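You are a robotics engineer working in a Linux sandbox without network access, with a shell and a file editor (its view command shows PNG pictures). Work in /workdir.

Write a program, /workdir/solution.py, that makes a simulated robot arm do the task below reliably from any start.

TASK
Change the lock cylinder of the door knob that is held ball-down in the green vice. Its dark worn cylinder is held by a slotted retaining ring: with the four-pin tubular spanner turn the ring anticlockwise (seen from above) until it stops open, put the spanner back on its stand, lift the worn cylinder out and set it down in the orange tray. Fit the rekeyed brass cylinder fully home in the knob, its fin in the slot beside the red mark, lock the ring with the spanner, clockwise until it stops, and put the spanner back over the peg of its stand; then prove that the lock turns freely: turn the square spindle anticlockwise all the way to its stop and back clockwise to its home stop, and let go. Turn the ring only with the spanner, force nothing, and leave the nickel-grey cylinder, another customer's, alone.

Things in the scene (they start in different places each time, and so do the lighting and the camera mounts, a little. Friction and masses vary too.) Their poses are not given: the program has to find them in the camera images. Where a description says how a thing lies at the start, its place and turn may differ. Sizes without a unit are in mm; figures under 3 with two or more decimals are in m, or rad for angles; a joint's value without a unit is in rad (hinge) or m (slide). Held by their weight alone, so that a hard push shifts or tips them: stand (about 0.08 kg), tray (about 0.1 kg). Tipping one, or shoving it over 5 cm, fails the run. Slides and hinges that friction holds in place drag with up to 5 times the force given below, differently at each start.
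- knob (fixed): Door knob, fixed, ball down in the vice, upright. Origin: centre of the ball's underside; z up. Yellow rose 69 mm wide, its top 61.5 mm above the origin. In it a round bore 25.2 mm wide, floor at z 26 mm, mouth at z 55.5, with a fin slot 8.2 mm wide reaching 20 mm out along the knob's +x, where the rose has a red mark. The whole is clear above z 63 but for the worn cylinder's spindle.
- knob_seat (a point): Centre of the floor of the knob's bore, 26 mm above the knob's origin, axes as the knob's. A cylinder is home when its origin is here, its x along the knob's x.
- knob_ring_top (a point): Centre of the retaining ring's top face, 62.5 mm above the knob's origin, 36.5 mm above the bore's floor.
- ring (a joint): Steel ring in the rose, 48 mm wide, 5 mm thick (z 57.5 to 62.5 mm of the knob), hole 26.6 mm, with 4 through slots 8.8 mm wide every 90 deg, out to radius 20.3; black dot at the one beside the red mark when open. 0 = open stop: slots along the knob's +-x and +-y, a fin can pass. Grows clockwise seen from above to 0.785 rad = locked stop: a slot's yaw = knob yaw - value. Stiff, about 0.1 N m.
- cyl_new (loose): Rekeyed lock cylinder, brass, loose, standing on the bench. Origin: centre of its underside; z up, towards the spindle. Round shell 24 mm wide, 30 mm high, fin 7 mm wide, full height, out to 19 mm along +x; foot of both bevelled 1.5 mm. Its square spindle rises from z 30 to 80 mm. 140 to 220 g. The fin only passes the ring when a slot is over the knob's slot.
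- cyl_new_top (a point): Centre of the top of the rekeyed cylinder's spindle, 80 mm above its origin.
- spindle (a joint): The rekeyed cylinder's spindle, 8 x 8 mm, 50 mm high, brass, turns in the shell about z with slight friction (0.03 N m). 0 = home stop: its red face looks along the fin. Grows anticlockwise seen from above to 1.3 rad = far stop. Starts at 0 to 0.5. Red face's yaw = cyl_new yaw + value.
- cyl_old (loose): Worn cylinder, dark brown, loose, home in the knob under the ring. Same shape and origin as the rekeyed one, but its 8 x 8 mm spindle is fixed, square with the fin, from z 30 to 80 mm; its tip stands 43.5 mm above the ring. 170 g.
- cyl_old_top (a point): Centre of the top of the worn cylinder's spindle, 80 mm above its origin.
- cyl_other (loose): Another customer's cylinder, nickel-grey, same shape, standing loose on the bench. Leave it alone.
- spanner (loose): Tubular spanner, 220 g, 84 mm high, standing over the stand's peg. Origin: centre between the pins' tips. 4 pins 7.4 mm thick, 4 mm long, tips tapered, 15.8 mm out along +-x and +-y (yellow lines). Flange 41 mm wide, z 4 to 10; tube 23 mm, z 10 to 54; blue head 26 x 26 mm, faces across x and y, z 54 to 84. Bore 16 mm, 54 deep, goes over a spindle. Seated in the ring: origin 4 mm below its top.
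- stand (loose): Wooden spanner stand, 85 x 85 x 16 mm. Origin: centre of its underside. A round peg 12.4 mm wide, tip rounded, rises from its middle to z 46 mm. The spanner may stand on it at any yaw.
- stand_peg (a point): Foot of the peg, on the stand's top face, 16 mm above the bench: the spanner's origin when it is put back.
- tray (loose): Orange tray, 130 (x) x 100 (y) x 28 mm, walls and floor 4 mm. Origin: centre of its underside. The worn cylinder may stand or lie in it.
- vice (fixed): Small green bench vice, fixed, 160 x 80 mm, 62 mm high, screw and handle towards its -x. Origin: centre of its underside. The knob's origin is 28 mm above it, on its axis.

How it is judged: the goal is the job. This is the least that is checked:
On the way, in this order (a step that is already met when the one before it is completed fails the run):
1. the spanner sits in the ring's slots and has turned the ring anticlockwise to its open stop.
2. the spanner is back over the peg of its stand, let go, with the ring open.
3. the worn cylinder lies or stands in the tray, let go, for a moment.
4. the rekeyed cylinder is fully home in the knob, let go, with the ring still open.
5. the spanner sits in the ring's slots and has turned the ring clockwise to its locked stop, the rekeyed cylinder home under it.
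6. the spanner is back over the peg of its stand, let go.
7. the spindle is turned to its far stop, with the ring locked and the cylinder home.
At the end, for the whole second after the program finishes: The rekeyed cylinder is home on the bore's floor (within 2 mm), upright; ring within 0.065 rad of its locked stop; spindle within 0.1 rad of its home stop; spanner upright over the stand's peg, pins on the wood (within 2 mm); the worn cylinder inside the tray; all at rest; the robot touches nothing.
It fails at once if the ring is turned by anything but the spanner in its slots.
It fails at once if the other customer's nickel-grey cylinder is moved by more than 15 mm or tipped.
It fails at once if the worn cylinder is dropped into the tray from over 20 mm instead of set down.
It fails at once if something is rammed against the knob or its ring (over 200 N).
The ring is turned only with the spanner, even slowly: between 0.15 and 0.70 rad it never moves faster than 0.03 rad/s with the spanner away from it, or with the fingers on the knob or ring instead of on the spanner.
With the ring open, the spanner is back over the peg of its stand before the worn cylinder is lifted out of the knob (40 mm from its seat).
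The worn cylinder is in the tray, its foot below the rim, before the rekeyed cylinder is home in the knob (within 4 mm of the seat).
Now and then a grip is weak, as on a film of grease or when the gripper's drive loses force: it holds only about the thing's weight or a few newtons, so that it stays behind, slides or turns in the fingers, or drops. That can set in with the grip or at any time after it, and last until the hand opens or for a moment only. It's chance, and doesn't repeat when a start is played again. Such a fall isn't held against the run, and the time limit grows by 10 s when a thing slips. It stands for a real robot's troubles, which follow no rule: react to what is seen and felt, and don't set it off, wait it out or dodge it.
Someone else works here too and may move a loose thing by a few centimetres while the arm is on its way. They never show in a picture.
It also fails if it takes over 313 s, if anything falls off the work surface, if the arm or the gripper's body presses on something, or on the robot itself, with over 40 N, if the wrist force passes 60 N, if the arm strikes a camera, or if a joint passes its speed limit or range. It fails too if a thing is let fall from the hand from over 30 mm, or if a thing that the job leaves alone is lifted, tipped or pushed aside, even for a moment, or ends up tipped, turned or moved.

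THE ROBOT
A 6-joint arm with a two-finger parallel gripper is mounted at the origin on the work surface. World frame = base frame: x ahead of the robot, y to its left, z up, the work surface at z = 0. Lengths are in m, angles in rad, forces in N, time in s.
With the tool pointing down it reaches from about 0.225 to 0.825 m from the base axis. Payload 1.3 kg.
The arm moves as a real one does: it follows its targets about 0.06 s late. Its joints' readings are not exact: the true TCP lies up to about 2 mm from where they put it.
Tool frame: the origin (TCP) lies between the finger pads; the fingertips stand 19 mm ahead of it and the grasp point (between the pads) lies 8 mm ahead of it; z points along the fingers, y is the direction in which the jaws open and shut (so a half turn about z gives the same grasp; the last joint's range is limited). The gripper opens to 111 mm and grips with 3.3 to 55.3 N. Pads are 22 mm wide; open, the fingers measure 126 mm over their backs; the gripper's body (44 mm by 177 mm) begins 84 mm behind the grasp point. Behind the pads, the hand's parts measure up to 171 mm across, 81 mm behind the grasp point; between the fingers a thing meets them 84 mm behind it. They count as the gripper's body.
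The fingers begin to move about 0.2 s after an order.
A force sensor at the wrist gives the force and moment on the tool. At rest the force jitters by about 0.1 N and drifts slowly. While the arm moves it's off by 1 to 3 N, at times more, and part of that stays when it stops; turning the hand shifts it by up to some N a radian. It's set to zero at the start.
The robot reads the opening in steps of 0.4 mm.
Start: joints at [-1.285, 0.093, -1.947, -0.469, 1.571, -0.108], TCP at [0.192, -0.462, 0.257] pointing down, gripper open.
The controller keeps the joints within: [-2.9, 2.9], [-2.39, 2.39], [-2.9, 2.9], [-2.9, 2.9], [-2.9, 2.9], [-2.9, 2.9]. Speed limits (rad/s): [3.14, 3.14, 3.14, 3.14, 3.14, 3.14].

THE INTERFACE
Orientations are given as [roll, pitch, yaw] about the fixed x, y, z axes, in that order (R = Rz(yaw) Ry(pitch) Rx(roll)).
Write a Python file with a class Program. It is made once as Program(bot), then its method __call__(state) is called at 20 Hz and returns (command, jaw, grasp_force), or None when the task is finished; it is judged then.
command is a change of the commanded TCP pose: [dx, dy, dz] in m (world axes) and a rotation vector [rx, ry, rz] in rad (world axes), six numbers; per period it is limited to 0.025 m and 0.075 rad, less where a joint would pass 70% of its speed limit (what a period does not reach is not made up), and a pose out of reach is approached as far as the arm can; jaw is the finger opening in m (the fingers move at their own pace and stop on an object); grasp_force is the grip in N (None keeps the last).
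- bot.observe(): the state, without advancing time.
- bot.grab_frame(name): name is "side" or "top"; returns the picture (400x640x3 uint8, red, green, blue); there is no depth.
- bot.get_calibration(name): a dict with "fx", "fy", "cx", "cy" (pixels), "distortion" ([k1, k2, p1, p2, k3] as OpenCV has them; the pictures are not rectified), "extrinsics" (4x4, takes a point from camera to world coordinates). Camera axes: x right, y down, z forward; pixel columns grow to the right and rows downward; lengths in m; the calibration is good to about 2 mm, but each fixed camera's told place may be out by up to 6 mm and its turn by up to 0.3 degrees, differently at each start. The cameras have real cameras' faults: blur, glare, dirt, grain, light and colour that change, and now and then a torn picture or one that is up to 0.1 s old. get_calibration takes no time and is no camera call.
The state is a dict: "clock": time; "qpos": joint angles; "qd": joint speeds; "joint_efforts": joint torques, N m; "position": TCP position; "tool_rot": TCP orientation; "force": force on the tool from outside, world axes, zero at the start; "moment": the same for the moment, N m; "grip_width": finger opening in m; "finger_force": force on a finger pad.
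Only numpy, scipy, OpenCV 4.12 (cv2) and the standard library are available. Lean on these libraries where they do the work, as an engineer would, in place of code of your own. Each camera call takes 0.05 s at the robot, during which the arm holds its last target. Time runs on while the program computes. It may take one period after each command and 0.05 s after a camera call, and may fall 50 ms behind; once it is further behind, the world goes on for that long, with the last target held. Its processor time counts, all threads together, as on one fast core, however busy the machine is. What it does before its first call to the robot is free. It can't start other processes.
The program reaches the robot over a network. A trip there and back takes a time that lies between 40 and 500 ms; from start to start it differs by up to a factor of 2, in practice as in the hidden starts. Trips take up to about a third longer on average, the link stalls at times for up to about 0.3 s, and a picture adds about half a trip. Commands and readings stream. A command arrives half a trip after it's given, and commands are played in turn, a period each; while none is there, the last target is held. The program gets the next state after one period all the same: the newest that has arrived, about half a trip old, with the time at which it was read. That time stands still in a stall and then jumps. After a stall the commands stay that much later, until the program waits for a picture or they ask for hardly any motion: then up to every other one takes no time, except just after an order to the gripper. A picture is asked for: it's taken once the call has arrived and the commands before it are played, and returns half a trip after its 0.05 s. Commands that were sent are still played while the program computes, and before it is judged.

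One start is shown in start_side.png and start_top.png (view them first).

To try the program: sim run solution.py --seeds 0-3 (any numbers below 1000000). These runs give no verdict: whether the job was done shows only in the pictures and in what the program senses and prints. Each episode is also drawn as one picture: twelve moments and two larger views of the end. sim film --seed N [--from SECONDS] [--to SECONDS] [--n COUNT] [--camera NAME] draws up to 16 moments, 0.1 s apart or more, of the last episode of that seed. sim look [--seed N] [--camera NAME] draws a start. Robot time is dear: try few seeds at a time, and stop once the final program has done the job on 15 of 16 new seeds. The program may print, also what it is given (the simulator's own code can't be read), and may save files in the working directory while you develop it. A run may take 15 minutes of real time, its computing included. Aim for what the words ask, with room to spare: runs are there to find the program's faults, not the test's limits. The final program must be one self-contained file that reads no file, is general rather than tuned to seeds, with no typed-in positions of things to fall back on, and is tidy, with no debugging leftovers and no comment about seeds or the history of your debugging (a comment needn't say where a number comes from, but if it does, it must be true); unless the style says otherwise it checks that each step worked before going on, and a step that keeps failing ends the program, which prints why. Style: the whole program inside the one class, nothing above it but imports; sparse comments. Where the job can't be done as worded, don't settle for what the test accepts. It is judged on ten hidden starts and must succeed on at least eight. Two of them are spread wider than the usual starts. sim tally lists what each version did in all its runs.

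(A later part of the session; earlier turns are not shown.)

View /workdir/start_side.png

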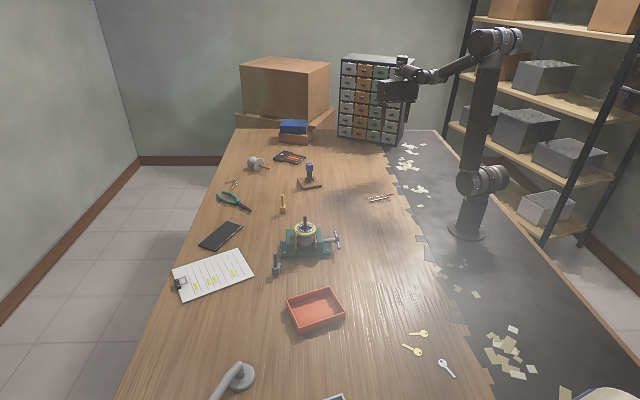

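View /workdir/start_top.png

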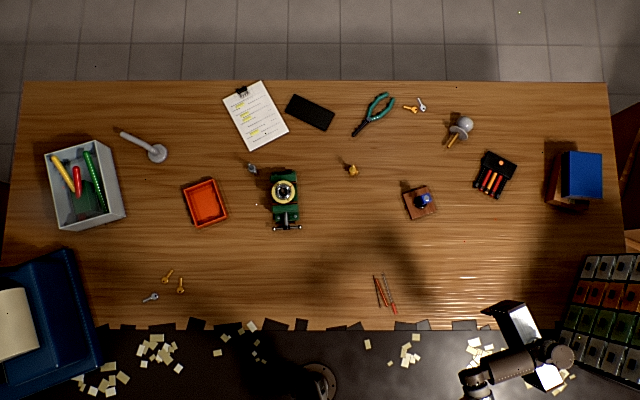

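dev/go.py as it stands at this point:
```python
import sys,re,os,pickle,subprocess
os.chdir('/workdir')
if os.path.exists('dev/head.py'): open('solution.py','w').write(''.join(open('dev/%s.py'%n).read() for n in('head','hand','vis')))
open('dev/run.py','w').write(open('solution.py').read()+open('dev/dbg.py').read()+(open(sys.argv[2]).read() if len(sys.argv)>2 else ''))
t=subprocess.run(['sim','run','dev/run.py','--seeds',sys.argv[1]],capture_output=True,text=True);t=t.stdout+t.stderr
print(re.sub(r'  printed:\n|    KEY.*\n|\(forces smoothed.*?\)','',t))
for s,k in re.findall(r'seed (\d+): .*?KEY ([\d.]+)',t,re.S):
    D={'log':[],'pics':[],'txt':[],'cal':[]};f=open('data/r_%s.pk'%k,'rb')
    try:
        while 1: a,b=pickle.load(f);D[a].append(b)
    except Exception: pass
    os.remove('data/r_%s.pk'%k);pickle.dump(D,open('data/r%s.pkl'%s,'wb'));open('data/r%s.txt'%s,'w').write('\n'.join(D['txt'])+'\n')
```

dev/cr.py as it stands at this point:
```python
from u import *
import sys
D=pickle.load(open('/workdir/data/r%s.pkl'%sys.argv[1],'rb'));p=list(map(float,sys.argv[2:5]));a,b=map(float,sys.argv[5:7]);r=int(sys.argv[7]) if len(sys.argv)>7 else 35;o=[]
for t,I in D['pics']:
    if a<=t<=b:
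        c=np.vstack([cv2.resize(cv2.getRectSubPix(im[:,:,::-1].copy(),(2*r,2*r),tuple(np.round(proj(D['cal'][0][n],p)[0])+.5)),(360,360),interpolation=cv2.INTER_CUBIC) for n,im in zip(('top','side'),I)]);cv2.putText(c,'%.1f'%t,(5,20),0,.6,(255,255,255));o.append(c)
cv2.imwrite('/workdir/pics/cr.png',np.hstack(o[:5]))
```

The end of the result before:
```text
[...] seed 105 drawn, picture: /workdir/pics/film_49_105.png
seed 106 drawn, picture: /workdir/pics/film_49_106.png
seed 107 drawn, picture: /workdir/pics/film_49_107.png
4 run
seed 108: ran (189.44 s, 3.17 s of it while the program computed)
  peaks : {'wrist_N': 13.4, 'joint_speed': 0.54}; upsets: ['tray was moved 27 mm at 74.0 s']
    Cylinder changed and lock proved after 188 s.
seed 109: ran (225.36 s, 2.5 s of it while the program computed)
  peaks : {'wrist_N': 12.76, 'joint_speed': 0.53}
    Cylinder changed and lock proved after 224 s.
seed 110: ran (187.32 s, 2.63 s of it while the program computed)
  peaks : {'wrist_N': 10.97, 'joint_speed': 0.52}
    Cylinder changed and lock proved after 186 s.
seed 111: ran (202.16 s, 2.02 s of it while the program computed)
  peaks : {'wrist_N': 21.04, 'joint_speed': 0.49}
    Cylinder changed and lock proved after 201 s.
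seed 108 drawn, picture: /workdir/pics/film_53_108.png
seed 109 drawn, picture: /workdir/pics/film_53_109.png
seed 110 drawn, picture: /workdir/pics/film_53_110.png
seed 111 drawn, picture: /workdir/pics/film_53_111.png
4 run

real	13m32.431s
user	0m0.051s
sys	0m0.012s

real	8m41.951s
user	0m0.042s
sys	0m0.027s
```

```bash
cd /workdir; cat > dev/inj.py <<'E'


_Q = Program
class Program(_Q):
    def __call__(s, st):
        return None if st['clock'] > 85 else super().__call__(st)
    def read_rose(s, f):
        r = super().read_rose(f); print('rose', r, [_P.read_rose(s,[x]) for x in f]); return r
E
python3 dev/go.py 106 dev/inj.py; grep -v "identify(brass" data/r106.txt | cut -c1-200; python3 dev/pl.py data/r106.pkl 40 58; python3 dev/cr.py 106 $(grep -m1 -oP 'S\(\[\K[^\]]*' data/r106.txt) .09 0 5 18
```

View /workdir/pics/p.png

View /workdir/pics/cr.png

```text
seed 106: ran (86.59 s, 2.34 s of it while the program computed)
  peaks : {'wrist_N': 14.72, 'joint_speed': 0.53}
    rose (np.float64(4.293509959906051), np.float64(0.5679450481867846)) [(np.float64(4.293509959906051), np.float64(0.5630601581511664)), (np.float64(4.293509959906051), np.float64(0.5821400027850859))]
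seed 106 drawn, picture: /workdir/pics/film_54_106.png
1 run

   2.7 identify(knob) -> S([0.5726 0.0076] z0.000 q2.8 yaw 9.00 t[0.5714 0.0068 0.2434] q2.1 s[0.5745 0.0111 0.0018] q1.8) | o246.9 e[ -1.1   4.3 -10.1] y-1.178 w111.2 L[-0.47  0.  ]
   2.7 survey() -> None | o246.9 e[ -1.1   4.3 -10.1] y-1.178 w111.2 L[-0.47  0.  ]
  10.6 close_jaws(7.0000) -> None | o117.8 e[-0.8  0.7 -0.2] y1.154 w8.1 L[0.74 0.02]
  12.3 close_jaws(45.0000) -> None | o117.6 e[-0.2 -0.4 -0.4] y1.151 w7.7 L[ 1.43 -0.01]
  12.6 pinch(worn [0.5726 0.0076] 0.0540 True) -> [0.5715 0.0081] | o54.0 e[-0.1 -0.3 -0.4] y1.151 w7.7 L[ 1.42 -0.01]
  16.0 close_jaws(7.0000) -> None | o118.3 e[-0.2  2.6  0.3] y-0.419 w8.1 L[-0.    0.01]
  17.6 close_jaws(45.0000) -> None | o119.6 e[-0.3  0.1  1.6] y-0.419 w7.7 L[-0.09  0.01]
  17.9 pinch(worn [0.5715 0.0081] 0.0540 True) -> [0.5729 0.0111] | o54.0 e[-0.2  0.1  1.6] y-0.419 w7.7 L[-0.54  0.01]
  19.4 identify(spanner 0.0160) -> S([ 0.5628 -0.2378] z0.016 q2.3 yaw 9.00 t[ 0.5627 -0.2372  1.1645] q1.7 s[ 0.5628 -0.2428  1.2263] q1.5) | o154.5 e[  1.    0.8 -55.5] y-0.418 w57.9 L[0.56 0.01]
  19.4 best_yaw() -> 1.2217 | o154.5 e[  1.    0.8 -55.5] y-0.418 w57.9 L[0.56 0.01]
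  19.4 best_yaw() -> 1.2217 | o154.5 e[  1.    0.8 -55.5] y-0.418 w57.9 L[0.56 0.01]
  19.4 identify(tray 0.0000) -> S([0.5888 0.1778] z0.000 q2.6 yaw 9.00 t[0.5893 0.1776 2.6895] q1.9 s[0.5884 0.1784 2.6898] q1.8) | o154.5 e[  1.    0.8 -55.5] y-0.418 w57.9 L[0.56 0.01]
  19.4 best_yaw() -> 2.7053 | o154.5 e[  1.    0.8 -55.5] y-0.418 w57.9 L[0.56 0.01]
  19.4 feel_knob() -> None | o154.5 e[  1.    0.8 -55.5] y-0.418 w57.9 L[0.56 0.01]
  24.2 identify(spanner 0.0160 [ 0.5628 -0.2378]) -> S([ 0.5631 -0.243 ] z0.016 q1.5 yaw 9.00 s[ 0.5631 -0.243   1.2714] q1.5) | o146.6 e[0.  0.5 0.6] y-0.418 w57.9 L[0.32 0.01]
  29.6 close_jaws(45.0000) -> None | o90.4 e[-0.1  0.5  0.4] y-1.918 w26.2 L[0.38 0.  ]
  29.8 pinch(spanner [ 0.5628 -0.2378] 0.0160 False) -> [ 0.5626 -0.2378] | o16.0 e[0.1 0.4 0.4] y-1.918 w26.2 L[ 0.43 -0.  ]
  34.3 close_jaws(45.0000) -> None | o90.0 e[-0.4  0.4 -0. ] y-0.350 w25.9 L[0.31 0.01]
  36.0 close_jaws(45.0000) -> None | o90.0 e[-0.5 -0.   0. ] y-0.350 w25.9 L[0.47 0.02]
  36.2 pinch(spanner [ 0.5626 -0.2378] 0.0160 False) -> [ 0.5626 -0.2377] | o16.0 e[-0.4  0.2  0. ] y-0.350 w25.9 L[0.46 0.01]
  38.1 draw_out(0.1540) -> None | o154.7 e[-0.8  0.5  0.7] y-0.349 w25.9 L[-1.27  0.01]
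  45.9 set_down(0.0905 0.0865) -> 0.0866 | o86.6 e[ 0.3  0.3 -0. ] y0.571 w25.9 L[9.67 0.08]
  51.3 turn_to_stop(1 0.6455 0.2500 0.7500) -> (True, np.float64(1.235642308203023)) | o86.5 e[-0.  -0.1 -0.1] y1.239 w25.9 L[13.43 -0.42]
  51.5 turn_ring(1) -> None | o86.5 e[-0.1 -0.2 -0.1] y1.249 w25.9 L[13.8  -0.55]
  53.2 draw_out(0.1540) -> None | o154.9 e[-0.3  0.1  0.9] y1.169 w25.9 L[ 0.2  -0.01]
  56.0 identify(stand 0.0000 [ 0.5626 -0.2377]) -> S([ 0.5625 -0.2393] z0.000 q1.0 yaw 9.00 s[ 0.5625 -0.2393  0.1915] q1.0) | o73.7 e[-0.1  0.3  0.7] y1.171 w25.9 L[ 0.16 -0.03]
  60.7 set_down(0.0160) -> 0.0159 | o15.9 e[ 1.1 -0.5 -0.1] y1.170 w25.9 L[8.54 0.01]
  63.4 identify(spanner 0.0160 [ 0.5626 -0.2377]) -> S([ 0.5636 -0.2399] z0.016 q1.7 yaw 9.00 s[ 0.5635 -0.2406  1.2333] q1.6 t[ 0.5641 -0.2394  1.2991] q0.7) | o211.5 e[-0.2  0.6  1.5] y1.171 w59.8 L
  63.4 stow_spanner() -> None | o211.5 e[-0.2  0.6  1.5] y1.171 w59.8 L[ 2.49 -0.  ]
  70.0 close_jaws(45.0000) -> None | o118.4 e[-0.2  0.   0.4] y-0.419 w7.7 L[0.33 0.01]
  70.2 pinch(worn [0.5729 0.0111] 0.0540) -> [0.5728 0.0111] | o54.0 e[-0.2  0.1  0.4] y-0.419 w7.7 L[0.34 0.01]
  73.1 draw_out(0.1255) -> None | o127.1 e[0.2 0.5 1.6] y-0.418 w7.7 L[-1.79  0.  ]
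  75.6 identify(tray 0.0000 [0.5888 0.1781]) -> S([0.5883 0.1798] z0.000 q1.4 yaw 9.00 s[0.5883 0.1798 2.6921] q1.4) | o73.3 e[-0.1  0.2  0.3] y-0.419 w7.7 L[-1.09  0.  ]
  80.4 set_down(0.0040) -> 0.0038 | o3.8 e[ 1.4  0.5 -0. ] y-0.419 w7.7 L[8.54 0.02]
  81.9 remove_worn() -> None | o166.4 e[ -0.8  -0.  -43.6] y-0.419 w41.7 L[1.81 0.  ]
```

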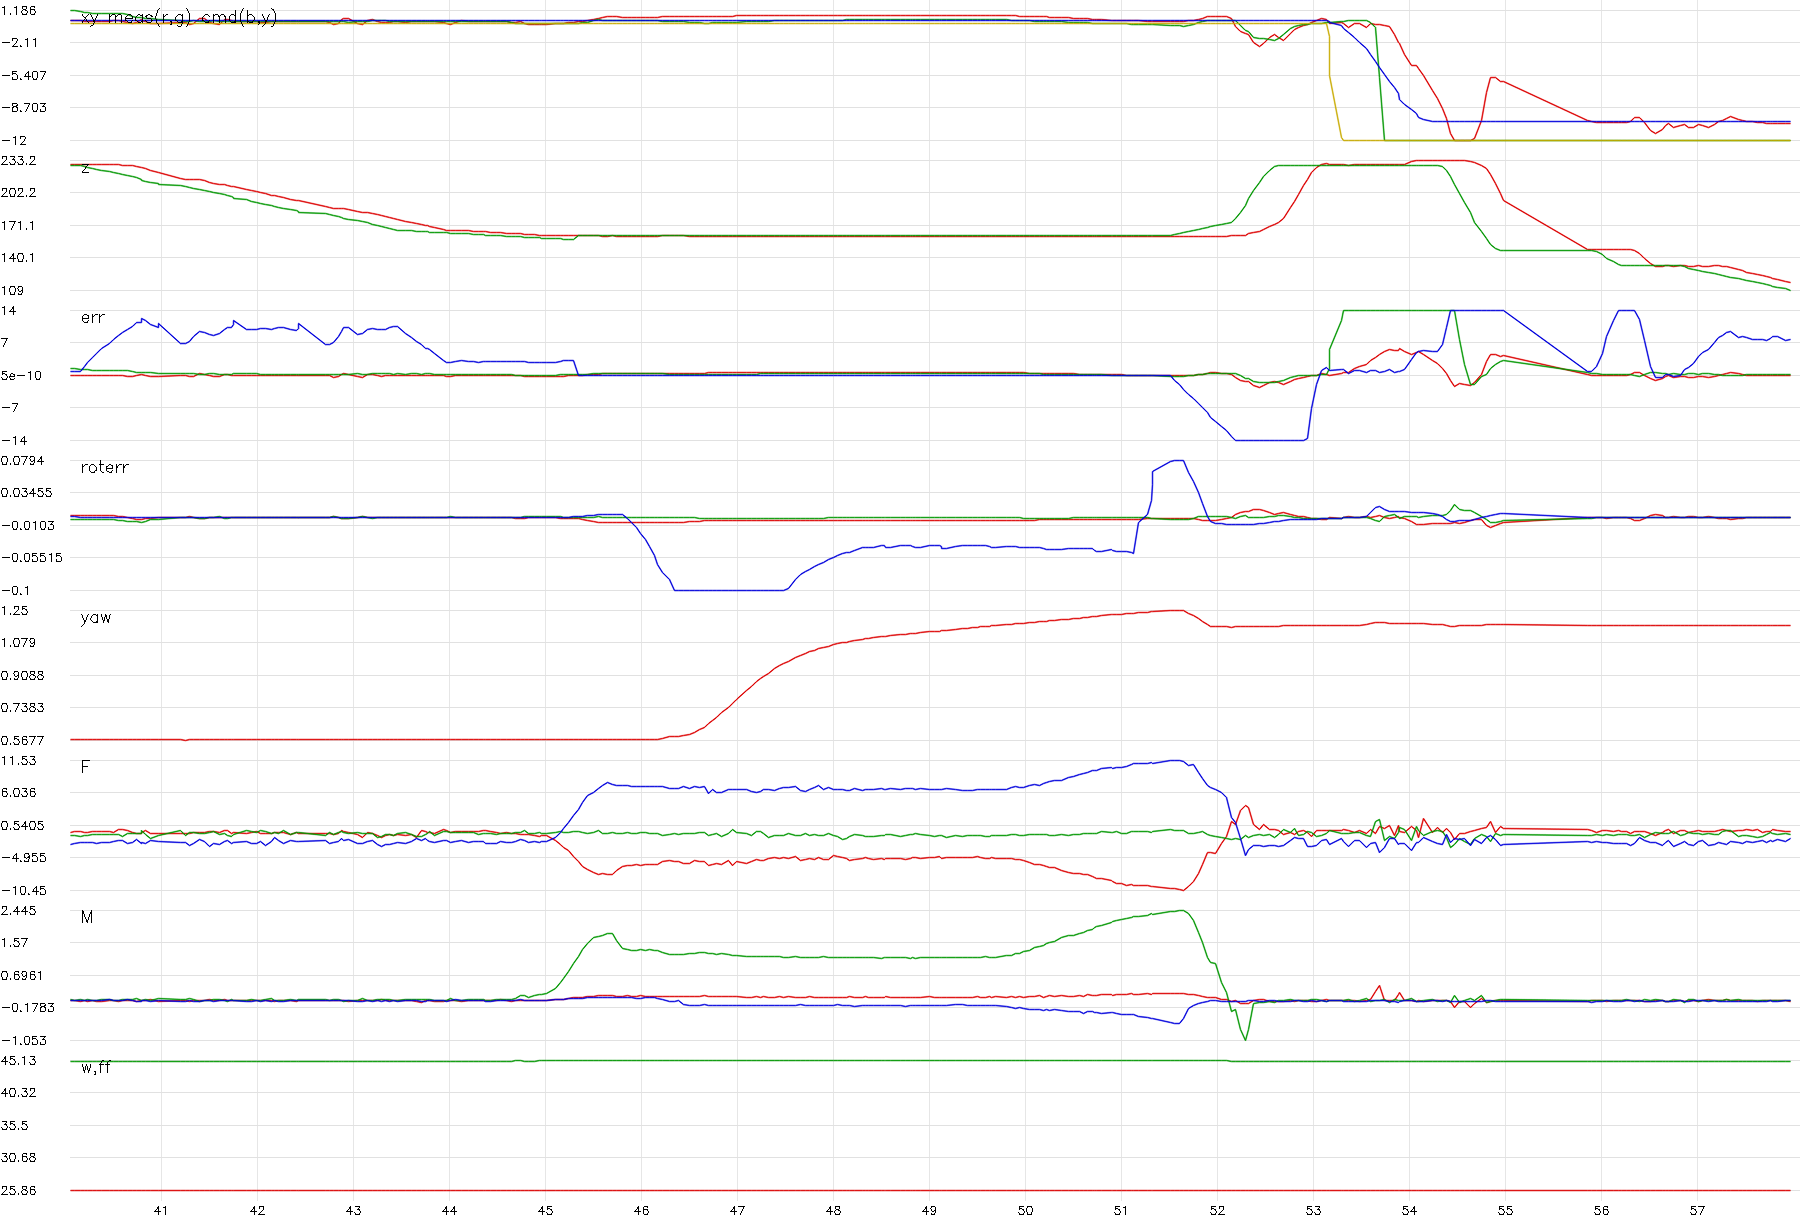

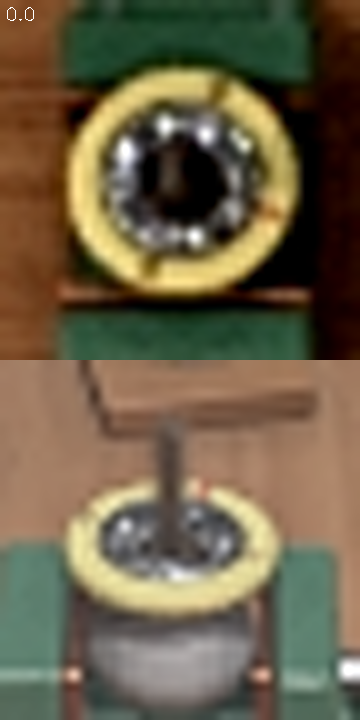

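```bash
cd /workdir && md5sum solution.py && wc -l solution.py && sed -n 1,560p solution.py
```

```bash
cd /workdir && sed -n 560,1100p solution.py
```

```bash
cd /workdir && cat dev/go.py dev/dbg.py dev/inj.py dev/pl.py; sim tally
```

```text
48431495facf8d8a47338b23fdc0a0ad  solution.py
1090 solution.py
from collections import deque
from types import SimpleNamespace

import cv2
import numpy as np
from scipy import ndimage, optimize
from scipy.spatial.transform import Rotation


class Program:
    """Changes the lock cylinder: the cameras find things roughly, the hand makes sure by touch."""

    QUARTER = np.pi / 2

    # Heights above the bench.
    SEAT, MOUTH, SEATED, RING_TOP, SPINDLE_TOP = 0.054, 0.0835, 0.0865, 0.0905, 0.134
    STAND_TOP, PEG_TOP, TRAY_FLOOR, CRUISE = 0.016, 0.046, 0.004, 0.21

    # Travel between the stops, and how much further the hand turns at each through play and flex.
    RING_TRAVEL, RING_PLAY = 0.785, 0.065
    SPINDLE_TRAVEL, SPINDLE_PLAY = 1.3, 0.09

    FINGERTIP, WRIST_RANGE = 0.019, 2.86
    FIRM, GENTLE = 45.0, 7.0

    # The square that is gripped: its side, the jaw opening, and the heights of the TCP and of the top
    # above the thing's origin. Lying, it is gripped this far along its axis from the middle of its colour.
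    HEAD = SimpleNamespace(side=0.026, opening=0.056, height=0.074, top=0.084, along=0.0)
    SPINDLE = SimpleNamespace(side=0.008, opening=0.038, height=0.064, top=0.08, along=0.037)

    class Trouble(Exception):
        """A step did not work and may be tried again."""

    def __init__(self, bot):
        cv2.setNumThreads(1)
        self.bot = bot
        self.models = self.build_models()
        self.cams = [self.make_camera(name) for name in ("top", "side")]
        self.target = np.array([0.192, -0.462, 0.257, -1.177, 0.0])  # the arm's start: x, y, z, yaw, pitch
        self.jaw, self.grip_force = 0.111, self.FIRM
        self.readings = deque(maxlen=4)
        self.stale, self.lag = 0, 0.5
        self.zero = np.zeros(2)
        self.held = None
        self.knob = self.knob_sighting = None
        self.knob_yaw = self.slot_yaw = self.spindle_yaw = None
        self.known = {}
        self.job = self.run()

    def __call__(self, state):
        if self.readings and state["clock"] <= self.now:
            self.stale += 1
        else:
            self.stale = 0
            self.readings.append(state)
        if self.held and not self.empty:
            self.held.last_xy = self.position[:2]
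            self.held.weakened |= not self.firm
        command = next(self.job, None)
        return None if command is None else (command, self.jaw, self.grip_force)

    # ---------------------------------------------------------------- the job

    def run(self):
        steps = [
            ("find the knob", self.survey),
            ("feel for the knob", self.feel_knob),
            ("open the ring", lambda: self.turn_ring(+1)),
            ("put the spanner back", self.stow_spanner),
            ("take the worn cylinder out", self.remove_worn),
            ("fit the rekeyed cylinder", self.fit_rekeyed),
            ("lock the ring", lambda: self.turn_ring(-1)),
            ("put the spanner back", self.stow_spanner),
            ("try the lock", self.try_lock),
        ]
        for title, step in steps:
            for _ in range(5):
                try:
                    yield from step()
                    break
                except self.Trouble as trouble:
                    print(f"{self.now:.0f} s, {title}: {trouble}")
            else:
                print(f"Stopped: could not {title}.")
                return
        print(f"Cylinder changed and lock proved after {self.now:.0f} s.")

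    def survey(self):
        began = self.now
        self.photograph(3)
        yield from self.pause(0.1)
        trip = ((self.now - began) / 6 - 0.05) / 1.5
        self.lag = float(np.clip(trip + 0.18, 0.25, 0.85))
        for cam in self.cams:
            cam.first = cam.image
        seen = self.knob_sighting = self.identify("knob")
        if seen.quality < 1:
            raise self.Trouble("the knob is not to be seen")
        self.knob = seen.xy
        self.knob_yaw, self.slot_yaw = self.read_rose(seen.fits)

    def feel_knob(self):
        yaw = self.handy_yaw(self.knob_yaw, self.knob)
        self.knob = yield from self.centre_on("worn", self.knob, self.SEAT, yaw, fixed=True)
        self.knob_yaw += self.wrap(self.yaw - self.knob_yaw, self.QUARTER)
        self.correct_cameras(self.knob_sighting, self.knob)
        yield from self.let_go()
        self.known["worn"] = self.pose(self.knob, self.SEAT, self.knob_yaw)
        for name, z in (("spanner", self.STAND_TOP), ("brass", 0.0), ("tray", 0.0)):
            self.remember(name, self.identify(name, z))

    def turn_ring(self, direction):
        """Direction +1 opens the ring, -1 locks it."""
        yield from self.take("spanner")
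        if abs(self.held.rest - self.SEATED) < 0.0015:
            self.slot_yaw = self.yaw
        yaw = self.handy_yaw(self.slot_yaw, self.knob)
        if not self.at_knob(self.target):
            yield from self.draw_out(self.SPINDLE_TOP + 0.02)
            yield from self.move(self.knob, yaw=yaw)
        yield from self.seat_spanner(yaw)
        stop = self.knob_yaw - (self.RING_TRAVEL if direction < 0 else 0) + direction * self.RING_PLAY
        ahead = (direction * (stop - self.yaw) + 0.3) % self.QUARTER - 0.3
        stopped, reached = yield from self.turn_to_stop(direction, ahead, 0.25, 0.75)
        self.slot_yaw = reached - direction * self.RING_PLAY
        yield from self.move(yaw=self.slot_yaw)
        if not stopped:
            yield from self.give_up("the ring was not felt to reach its stop")
        if direction > 0:
            self.knob_yaw += 0.6 * self.wrap(self.slot_yaw - self.knob_yaw, self.QUARTER)

    def seat_spanner(self, yaw):
        xy, turns = self.knob, [0, 0, 0.1, -0.1, 0.2, -0.2, 0.32, -0.32]
        for attempt in range(len(turns)):
            turn = turns.pop(0)
            height = yield from self.tap(xy, yaw + turn, (self.RING_TOP, self.SEATED))
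            if height > self.SPINDLE_TOP - 0.01:
                break
            if height < self.SEATED - 0.0025 or not self.firm:
                yield from self.give_up("the spanner slides in the fingers")
            if height < self.SEATED + 0.0013:
                return
            if height > self.RING_TOP + 0.0015 or attempt == (0 if self.held.weakened else 1):
                if (yield from self.gauge(yaw + 0.6, height + self.RING_TOP - self.SEATED)) > 0.001:
                    turns.insert(0, turn)
            if attempt == 0:
                xy = yield from self.centre_over_spindle(yaw)
        yield from self.stow_spanner()
        raise self.Trouble("the spanner's pins did not find the slots")

    def centre_over_spindle(self, yaw):
        """Lean the spanner's bore on the spindle from four sides; returns the middle."""
        yield from self.travel(self.knob, yaw, self.RING_TOP + 0.011 + self.held.hang)
        leaning = []
        for way in self.disc(0.006, 4):
            yield from self.move(self.knob + way, speed=0.02)
            yield from self.pause(self.lag + 0.3)
            leaning.append(self.position + self.attitude[:, 2] * (self.held.hang - 0.015))
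        return np.array([leaning[0][0] + leaning[2][0], leaning[1][1] + leaning[3][1]]) / 2

    def stow_spanner(self):
        yield from self.take("spanner")
        yield from self.draw_out(self.SPINDLE_TOP + 0.02)
        for offset in np.r_[np.zeros((2, 2)), self.disc(0.007, 4)]:
            if self.foot < self.PEG_TOP + 0.02:
                yield from self.move(z=self.PEG_TOP + 0.04 + self.held.hang, speed=0.04)
            peg = (yield from self.approach("stand")).xy
            clear = self.PEG_TOP + (0.035 if self.held.weakened else 0.012)
            yield from self.travel(peg + offset, self.target[3], clear + self.held.hang)
            if (yield from self.set_down(self.STAND_TOP)) < self.PEG_TOP - 0.011:
                break
        yield from self.let_go()
        self.known["spanner"] = self.pose(self.target[:2], self.STAND_TOP, self.target[3])
        if (yield from self.approach("spanner", closely=False)).z != self.STAND_TOP:
            raise self.Trouble("the spanner is not on its stand")

    def remove_worn(self):
        if not self.held and (yield from self.worn_in_tray()):
            return
        yield from self.take("worn")
        yield from self.draw_out(self.RING_TOP + 0.035, guided=0.038)
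        tray = yield from self.approach("tray")
        yield from self.travel(tray.xy, self.target[3], 0.045 + self.held.hang)
        height = yield from self.set_down(self.TRAY_FLOOR)
        if height > self.TRAY_FLOOR + 0.018:
            yield from self.move(z=self.target[2] + 0.04)
            yield from self.travel((yield from self.approach("tray")).xy, self.target[3], 0.06 + self.held.hang)
            height = yield from self.set_down(self.TRAY_FLOOR)
        yield from self.let_go()
        if abs(height - self.TRAY_FLOOR) > 0.002 and not (yield from self.worn_in_tray()):
            raise self.Trouble("the worn cylinder is not in the tray")

    def fit_rekeyed(self):
        yield from self.take("brass")
        if self.held.rest > self.SEAT + 0.002 or not self.at_knob(self.target):
            yield from self.draw_out(self.RING_TOP + 0.035)
            yaw = self.within_turn(self.knob_yaw + self.held.twist, self.knob)
            yield from self.move(self.knob, yaw=np.clip(yaw, -2.3, 2.3))
            if not (yield from self.insert_cylinder(yaw)):
                yield from self.park()
                raise self.Trouble("the cylinder did not go in")
        self.spindle_yaw = self.yaw
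        home = self.firm and abs(self.foot - self.SEAT) < 0.0013
        yield from self.let_go()
        if not home and abs((yield from self.feel_top()) - self.SPINDLE_TOP) > 0.002:
            raise self.Trouble("the cylinder is not home")

    def insert_cylinder(self, middle):
        """Tap for a slot of the ring; a fin that then stops on the bore's mouth is in the wrong one."""
        levels = np.array([self.RING_TOP, self.MOUTH, self.SEAT])
        yaws = list(middle + np.array([0.22, 0.07, -0.08, -0.23, 0.37, -0.38]))
        slots, gauged = None, 0
        while yaws:
            yaw = yaws.pop(0)
            if not self.wrist_allows(yaw):
                self.held.twist = yaw - self.knob_yaw
                continue
            height = yield from self.tap(self.knob, yaw, levels)
            for _ in range(2):
                if self.SEAT + 0.002 < height < self.RING_TOP - 0.0015 and abs(height - self.MOUTH) > 0.0005:
                    yield from self.move(yaw=self.target[3] + (0.05 if self.load()[1] > 0.04 else -0.05))
                    yield from self.pause(self.lag)
                    height = yield from self.set_down(*levels, tare=False)
            if height < self.SEAT + 0.01:
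                return True
            if not self.firm:
                return False
            if np.abs(levels - 0.0007 - height).min() > 0.0017:
                if gauged == 2:
                    return False
                gauged += 1
                aside = middle - np.copysign(self.QUARTER / 2, middle)
                deepest = self.SEAT if height < self.RING_TOP else self.MOUTH
                yield from self.gauge(aside, height + self.RING_TOP - deepest)
                if self.SEAT + self.held.hang - self.FINGERTIP < self.RING_TOP + 0.004:
                    return False
                yaws.insert(0, yaw)
            elif height < self.MOUTH + 0.002 and slots is None:
                slots = [self.within_turn(yaw - 0.03 + k * self.QUARTER, self.knob) for k in (2, 1, 3)]
                yaws = [yaw - 0.07] + slots + [yaw + 0.05]
        return False

    def try_lock(self):
        yaw = self.handy_yaw(self.spindle_yaw, self.knob)
        yield from self.reach_for(self.knob, self.SEAT, yaw, self.SPINDLE)
        yield from self.pinch("brass", self.knob, self.SEAT)
        turned = (self.yaw - self.knob_yaw + 0.13) % self.QUARTER - 0.13
        far = self.SPINDLE_TRAVEL + self.SPINDLE_PLAY
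        for direction, ahead in ((+1, far - turned), (-1, far + self.SPINDLE_PLAY)):
            stopped, self.spindle_yaw = yield from self.turn_to_stop(direction, ahead, 0.1, 0.28)
            if not stopped:
                yield from self.give_up("the spindle was not felt to reach its stop")
        yield from self.move(yaw=self.spindle_yaw + 0.03)
        yield from self.let_go()
        yield from self.settle()

    # ---------------------------------------------------------------- keeping track of things

    @staticmethod
    def pose(xy, z, yaw):
        """Where a thing was last known to be; z is None when it is not known how it rests."""
        return SimpleNamespace(xy=np.array(xy), z=z, yaw=yaw, lying=False, fits=[])

    @staticmethod
    def called(name):
        return name + " cylinder" if name in ("worn", "brass") else name

    def remember(self, name, sighting):
        if name == "brass" and sighting.fits and not sighting.lying:
            others = [self.identify(name, sighting.z, sighting.xy + d, reach=0) for d in self.disc(0.005, 4)]
            sighting = max([sighting] + others, key=lambda s: s.quality)
        if sighting.quality > 1:
            sighting.yaw = self.best_yaw(sighting)
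            self.known[name] = sighting
        return sighting.quality > 1

    def at_knob(self, place):
        return np.linalg.norm(place[:2] - self.knob) < 0.012

    def worn_in_tray(self):
        xy = (yield from self.approach("worn", closely=False)).xy
        tray = self.known.get("tray")
        return bool(tray) and np.all(np.abs((xy - tray.xy) @ self.spin(tray.yaw)[:2, :2]) < (0.058, 0.043))

    def approach(self, name, closely=True):
        """Hover over a thing, make sure that it is still there, and return its pose."""
        thing = self.known.get(name)
        if thing and thing.z is None and self.at_knob(thing.xy):
            z = (yield from self.feel_top()) - self.square(name).top
            thing.z = z if z > (self.SEATED if name == "spanner" else self.SEAT) - 0.004 else None
        for _ in range(3):
            placed = thing and thing.z is not None
            if placed:
                if thing.lying or self.at_knob(thing.xy):
                    return thing
                if thing.fits:
                    thing.xy = self.triangulate(thing.fits, thing.z)
                yield from self.cross(thing.xy)
                if closely:
                    above = self.PEG_TOP + self.held.hang if self.held else thing.z + 0.084 + self.FINGERTIP
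                    yield from self.move(z=above + (0.04 if self.held and self.held.weakened else 0.027))
                self.photograph()
                yield from self.pause(0.1)
                yield from self.check_grip()
                seen = self.identify(name, thing.z, thing.xy, reach=0)
                same_view = [old for old in thing.fits if any(old.cam is new.cam for new in seen.fits)]
                expected = self.triangulate(same_view, thing.z) if same_view else thing.xy
                if seen.quality > 0.7 and np.linalg.norm(seen.xy - expected) < 0.009:
                    return thing
            yield from self.search(name)
            if placed and thing.z == self.known[name].z and np.linalg.norm(self.known[name].xy - thing.xy) < 0.008:
                thing = self.known[name] = thing if name == "stand" else self.known[name]
                yield from self.move(thing.xy)
                return thing
            thing = self.known[name]
        raise self.Trouble(f"the {self.called(name)} is not where it was seen")

    def search(self, name):
        """Swing the arm out of the way and look: first around the last known place, then everywhere."""
        heights = (0.0, self.STAND_TOP, self.RING_TOP - 0.002) if name == "spanner" else (0.0,)
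        last = self.known.get(name)
        lost = last and last.z is None
        reach = 0.2 if lost else 0.08
        for bearing, near in ((max(self.bearing(self.target) - 0.7, -1.3), last and last.xy), (-1.25, None)):
            yield from self.cross(0.45 * self.spin(bearing)[:2, 0])
            self.photograph(2)
            sightings = [self.identify(name, z, near, reach) for z in heights]
            if "lying " + name in self.models and (lost or max(s.quality for s in sightings) < 1):
                sightings.append(self.identify("lying " + name, 0.0, near, reach))
            if self.remember(name, max(sightings, key=self.plausibility)):
                self.known[name].model.trust *= 0.75  # until a grip bears it out
                return
        raise self.Trouble(f"the {self.called(name)} is not to be seen")

    def plausibility(self, sighting):
        """One camera alone cannot tell height from distance: prefer things that rest on their supports."""
        quality = sighting.quality * sighting.model.trust
        if sighting.lying and [f.cam.name for f in sighting.fits] == ["side"]:
            return 0.7 * quality
        if sighting.z > self.SEAT:
            return 1.1 * quality * self.at_knob(sighting.xy)
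        if sighting.z == self.STAND_TOP and "stand" in self.known:
            return quality * (1.1 if np.linalg.norm(sighting.xy - self.known["stand"].xy) < 0.06 else 0.9)
        return quality * (1.1 if sighting.z else 1)

    # ---------------------------------------------------------------- handling

    def square(self, name):
        return self.HEAD if name == "spanner" else self.SPINDLE

    def take(self, name):
        """Get a thing centred and upright in the hand, from wherever it is."""
        if self.held:
            return
        thing = yield from self.approach(name)
        if thing.lying:
            yield from self.stand_up(name, thing)
            thing = yield from self.approach(name)
            if thing.lying:
                raise self.Trouble(f"the {self.called(name)} fell over again")
        # The rekeyed cylinder's spindle is 0 to 0.5 rad ahead of its fin.
        twists = np.arange(4) * self.QUARTER + (0.25 if name == "brass" else 0)
        strain = np.abs(self.wrap(thing.yaw + twists - self.bearing(thing.xy)))
        if name == "brass":
            strain = np.abs(self.wrap(self.knob_yaw + twists - self.bearing(self.knob))) + 9 * (strain > 2.3)
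        twist = twists[strain.argmin()]
        yaw = self.within_turn(thing.yaw + twist, thing.xy)
        if abs(thing.z - self.SEAT) < 0.004:
            yield from self.reach_for(self.knob, self.SEAT, yaw, self.SPINDLE)
            yield from self.pinch(name, self.knob, self.SEAT)
        else:
            xy = yield from self.centre_on(name, thing.xy, thing.z, yaw)
            if thing.z == self.STAND_TOP:
                self.correct_cameras(thing, xy)
                self.known["stand"] = self.pose(xy, 0.0, 0.0)
        self.held.twist = twist
        self.models[name].trust = self.models["lying " + name].trust = 1.0

    def reach_for(self, xy, z, yaw, square):
        self.jaw = square.opening
        yield from self.travel(xy, yaw, z + square.top + self.FINGERTIP + 0.008)
        if (yield from self.lower(z + square.height)):
            yield from self.give_up("the fingers met something on the way down")

    def centre_on(self, name, xy, z, yaw, fixed=False):
        yield from self.reach_for(xy, z, self.crosswise(yaw, xy), self.square(name))
        return (yield from self.pinch_both_ways(name, xy, z, yaw, fixed))

    def pinch_both_ways(self, name, xy, z, yaw, fixed=False):
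        """Centres a square in the hand; begins crosswise and ends holding it at about yaw."""
        turn = yaw - self.target[3]
        xy = yield from self.pinch(name, xy, z, fixed)
        yield from self.open_jaws(self.square(name).opening)
        yield from self.move(xy, yaw=self.target[3] + turn)
        yield from self.pause(0.2)
        return (yield from self.pinch(name, xy, z, fixed))

    def pinch(self, name, xy, z, fixed=False):
        """Grip until the pads lie flat and the wrist is not bent aside; returns the corrected xy."""
        square = self.square(name)
        way, last_skew, shift = 1, np.inf, np.inf
        for attempt in range(7):
            force = self.GENTLE if fixed and abs(shift) > 0.003 else self.FIRM
            yield from self.close_jaws(force)
            if not square.side - 0.002 < self.width < square.opening - 0.004:
                break
            rot = self.attitude
            body = self.position + rot[:, 2] * (square.height - 0.015)
            shift = (body[:2] - xy) @ rot[:2, 1]
            centred = abs(shift) < 0.0015
            play = 0.0006 * np.sign(shift) if fixed and not centred else 0
            xy = xy + rot[:2, 1] * (shift + play)
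            turn = 0
            if force == self.FIRM and self.firm and centred:
                if self.width < square.side + (0.0005 if attempt < 2 + fixed else 0.0011):
                    self.held = SimpleNamespace(name=name, side=square.side, hang=self.position[2] - z, rest=z,
                                                twist=0.0, last_xy=xy, weakened=False)
                    yield from self.move(xy)
                    return xy
                skew = np.arcsin(min(self.width / square.side / np.sqrt(2), 1)) - np.pi / 4
                way, last_skew = (-way if skew > last_skew - 0.02 else way), skew
                turn = way * skew if self.wrist_allows(self.target[3] + way * skew) else 0
            yield from self.open_jaws(self.width + 0.012)
            yield from self.move(xy, yaw=self.target[3] + turn)
        if not fixed:
            self.known[name] = self.pose(xy, None, self.target[3])
        yield from self.give_up(f"the fingers did not get a square grip on the {self.called(name)}")

    def close_jaws(self, force):
        self.jaw, self.grip_force = 0.0, force
        yield from self.pause(self.lag + 0.3)
        yield from self.until(lambda: np.ptp([r["grip_width"] for r in self.readings]) < 1e-4
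                              and (self.firm or self.width < 0.002), 1.0)

    def open_jaws(self, width):
        self.jaw, self.held = width, None
        yield from self.until(lambda: self.width > width - 0.004, 2.0)

    def let_go(self):
        """Open well clear, since a wrist that has pressed springs aside and down, and rise."""
        if self.held:
            self.known[self.held.name] = self.pose(self.held.last_xy, None, self.target[3] - self.held.twist)
        if self.jaw == 0:
            self.jaw = min(0.1, self.width + (0.05 if self.at_knob(self.target) else 0.034))
            for rise in (0, 0, 0, 0.001, 0.002, 0.002):
                yield self.advance(z=rise)
            yield from self.open_jaws(self.jaw)
        yield from self.move(z=max(self.CRUISE, self.target[2]))
        if abs(self.target[4]) > 0.01:
            yield from self.move(pitch=0.0)

    def give_up(self, reason):
        yield from self.let_go()
        raise self.Trouble(reason)

    def check_grip(self):
        if self.held and self.empty:
            yield from self.give_up(f"the {self.called(self.held.name)} slipped out of the fingers")

    def draw_out(self, z, guided=0.012):
        """Lift the held thing's origin to z, gently while it is guided; a failing grip is taken anew."""
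        held, start = self.held, self.target[2]
        for _ in range(4):
            while self.firm and self.target[2] < start + guided:
                yield self.advance(z=0.001)
            if self.firm or start - held.hang > held.rest + 0.08:
                break
            xy, yaw, rest = self.target[:2], self.target[3], start + 0.0004 - held.hang
            yield from self.pause(self.lag)
            yield from self.lower(start, speed=0.012)
            yield from self.open_jaws(self.square(held.name).opening)
            yield from self.move(z=start, speed=0.03)
            if self.at_knob(xy):
                yield from self.pinch(held.name, xy, rest)
            else:
                yield from self.move(yaw=self.crosswise(yaw, xy))
                yield from self.pinch_both_ways(held.name, xy, held.rest, yaw)
            self.held.twist = held.twist
        yield from self.move(z=z + self.held.hang)
        yield from self.pause(self.lag)
        yield from self.check_grip()
        if self.held.weakened:
            yield from self.move(z=self.target[2] + 0.02)

    def set_down(self, *levels, tare=True):
        """Lower the held thing, creeping past the given levels; returns its height at the touch, or -inf."""
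        yield from self.check_grip()
        levels = np.array(levels) + self.held.hang
        touch = yield from self.lower(levels.min() - 0.003, levels, tare=tare)
        yield from self.check_grip()
        return touch - self.held.hang if touch else -np.inf

    def tap(self, xy, yaw, levels, clear=RING_TOP):
        yield from self.travel(xy, yaw, max(self.target[2], clear + 0.011 + self.held.hang))
        return (yield from self.set_down(*levels))

    def gauge(self, yaw, clear):
        """Touch the ring between its slots to learn how far the held thing has slid in the fingers."""
        height = yield from self.tap(self.knob, yaw, (self.RING_TOP,), max(clear, self.RING_TOP))
        slid = max(height - self.RING_TOP, -0.006)
        self.held.hang += slid
        return slid

    def feel_top(self):
        """Height of what stands in the knob, felt with shut fingers; 0 if nothing does."""
        self.jaw = 0.001
        tops = np.array([self.RING_TOP + 0.084, self.SEATED + 0.084, self.MOUTH + 0.08, self.SPINDLE_TOP])
        yield from self.travel(self.knob, self.target[3], tops[0] + self.FINGERTIP + 0.008)
        touch = yield from self.lower(tops[-1] + self.FINGERTIP - 0.004, tops + self.FINGERTIP)
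        yield from self.move(z=self.CRUISE)
        return touch - self.FINGERTIP + 0.001 if touch else 0.0  # the tips give a little

    def turn_to_stop(self, direction, ahead, rise, most):
        """Turn to a stop expected about ahead rad away, felt as a rise in torque; returns success and the yaw."""
        start, drags = self.target[3], []
        while True:
            ordered, turned = direction * (self.target[3] - start), direction * (self.yaw - start)
            torque = -direction * self.load()[1]
            if 0.12 < turned < ahead - 0.1:
                drags.append(torque)
            near = turned > ahead - 0.17
            blocked = torque > (min(most, np.median(drags) + rise) if near and len(drags) > 5 else most)
            slipped = abs(self.width - self.held.side) > 0.0014
            if slipped or blocked or ordered > ahead + 0.3:
                reached = self.yaw
                yield self.advance(yaw=np.clip(reached - self.target[3], -0.04, 0.04) * blocked)
                return blocked and near and not slipped, reached if blocked else self.target[3]
            speed = np.clip(1.5 * (ahead - 0.05 - ordered), 0.05, min(0.45, 0.1 + 3 * ordered))
            yield self.advance(yaw=direction * speed * 0.05 * (self.stale < 2))

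    def park(self):
        """Stand the held thing on a free part of the bench."""
        held = self.held
        yield from self.move(z=self.RING_TOP + 0.06 + held.hang, speed=0.04)
        yield from self.travel(self.free_spot(), 0.0, 0.04 + held.hang)
        yield from self.set_down(0.0)
        yield from self.let_go()
        self.known[held.name].z = 0.0

    def stand_up(self, name, thing):
        """Lay a fallen thing on a free spot, take it with the hand pitched one way, and pitch the other way."""
        square, spot = self.square(name), self.free_spot(thing.xy)
        grip = thing.xy + square.along * self.spin(thing.yaw)[:2, 0]
        yaw = self.bearing(grip) + self.wrap(thing.yaw - self.bearing(grip), np.pi)
        pitch = np.copysign(np.pi / 4, np.cos(thing.yaw - yaw))

        def clasp():
            yield from self.close_jaws(self.FIRM)
            self.held = SimpleNamespace(name=name, side=square.side, hang=self.position[2], rest=0.0,
                                        twist=0.0, last_xy=self.target[:2], weakened=False)
            if not self.firm:
                yield from self.give_up(f"the fingers did not get hold of the fallen {self.called(name)}")

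        self.known[name] = self.pose(thing.xy, None, 0.0)
        self.jaw = square.opening
        yield from self.travel(grip, yaw, self.CRUISE)
        yield from self.lower(self.FINGERTIP + 0.003, speed=0.03)
        yield from clasp()
        yield from self.move(z=0.17)
        yield from self.travel(spot, self.bearing(spot) + np.copysign(self.QUARTER, yaw), self.held.hang + 0.02)
```

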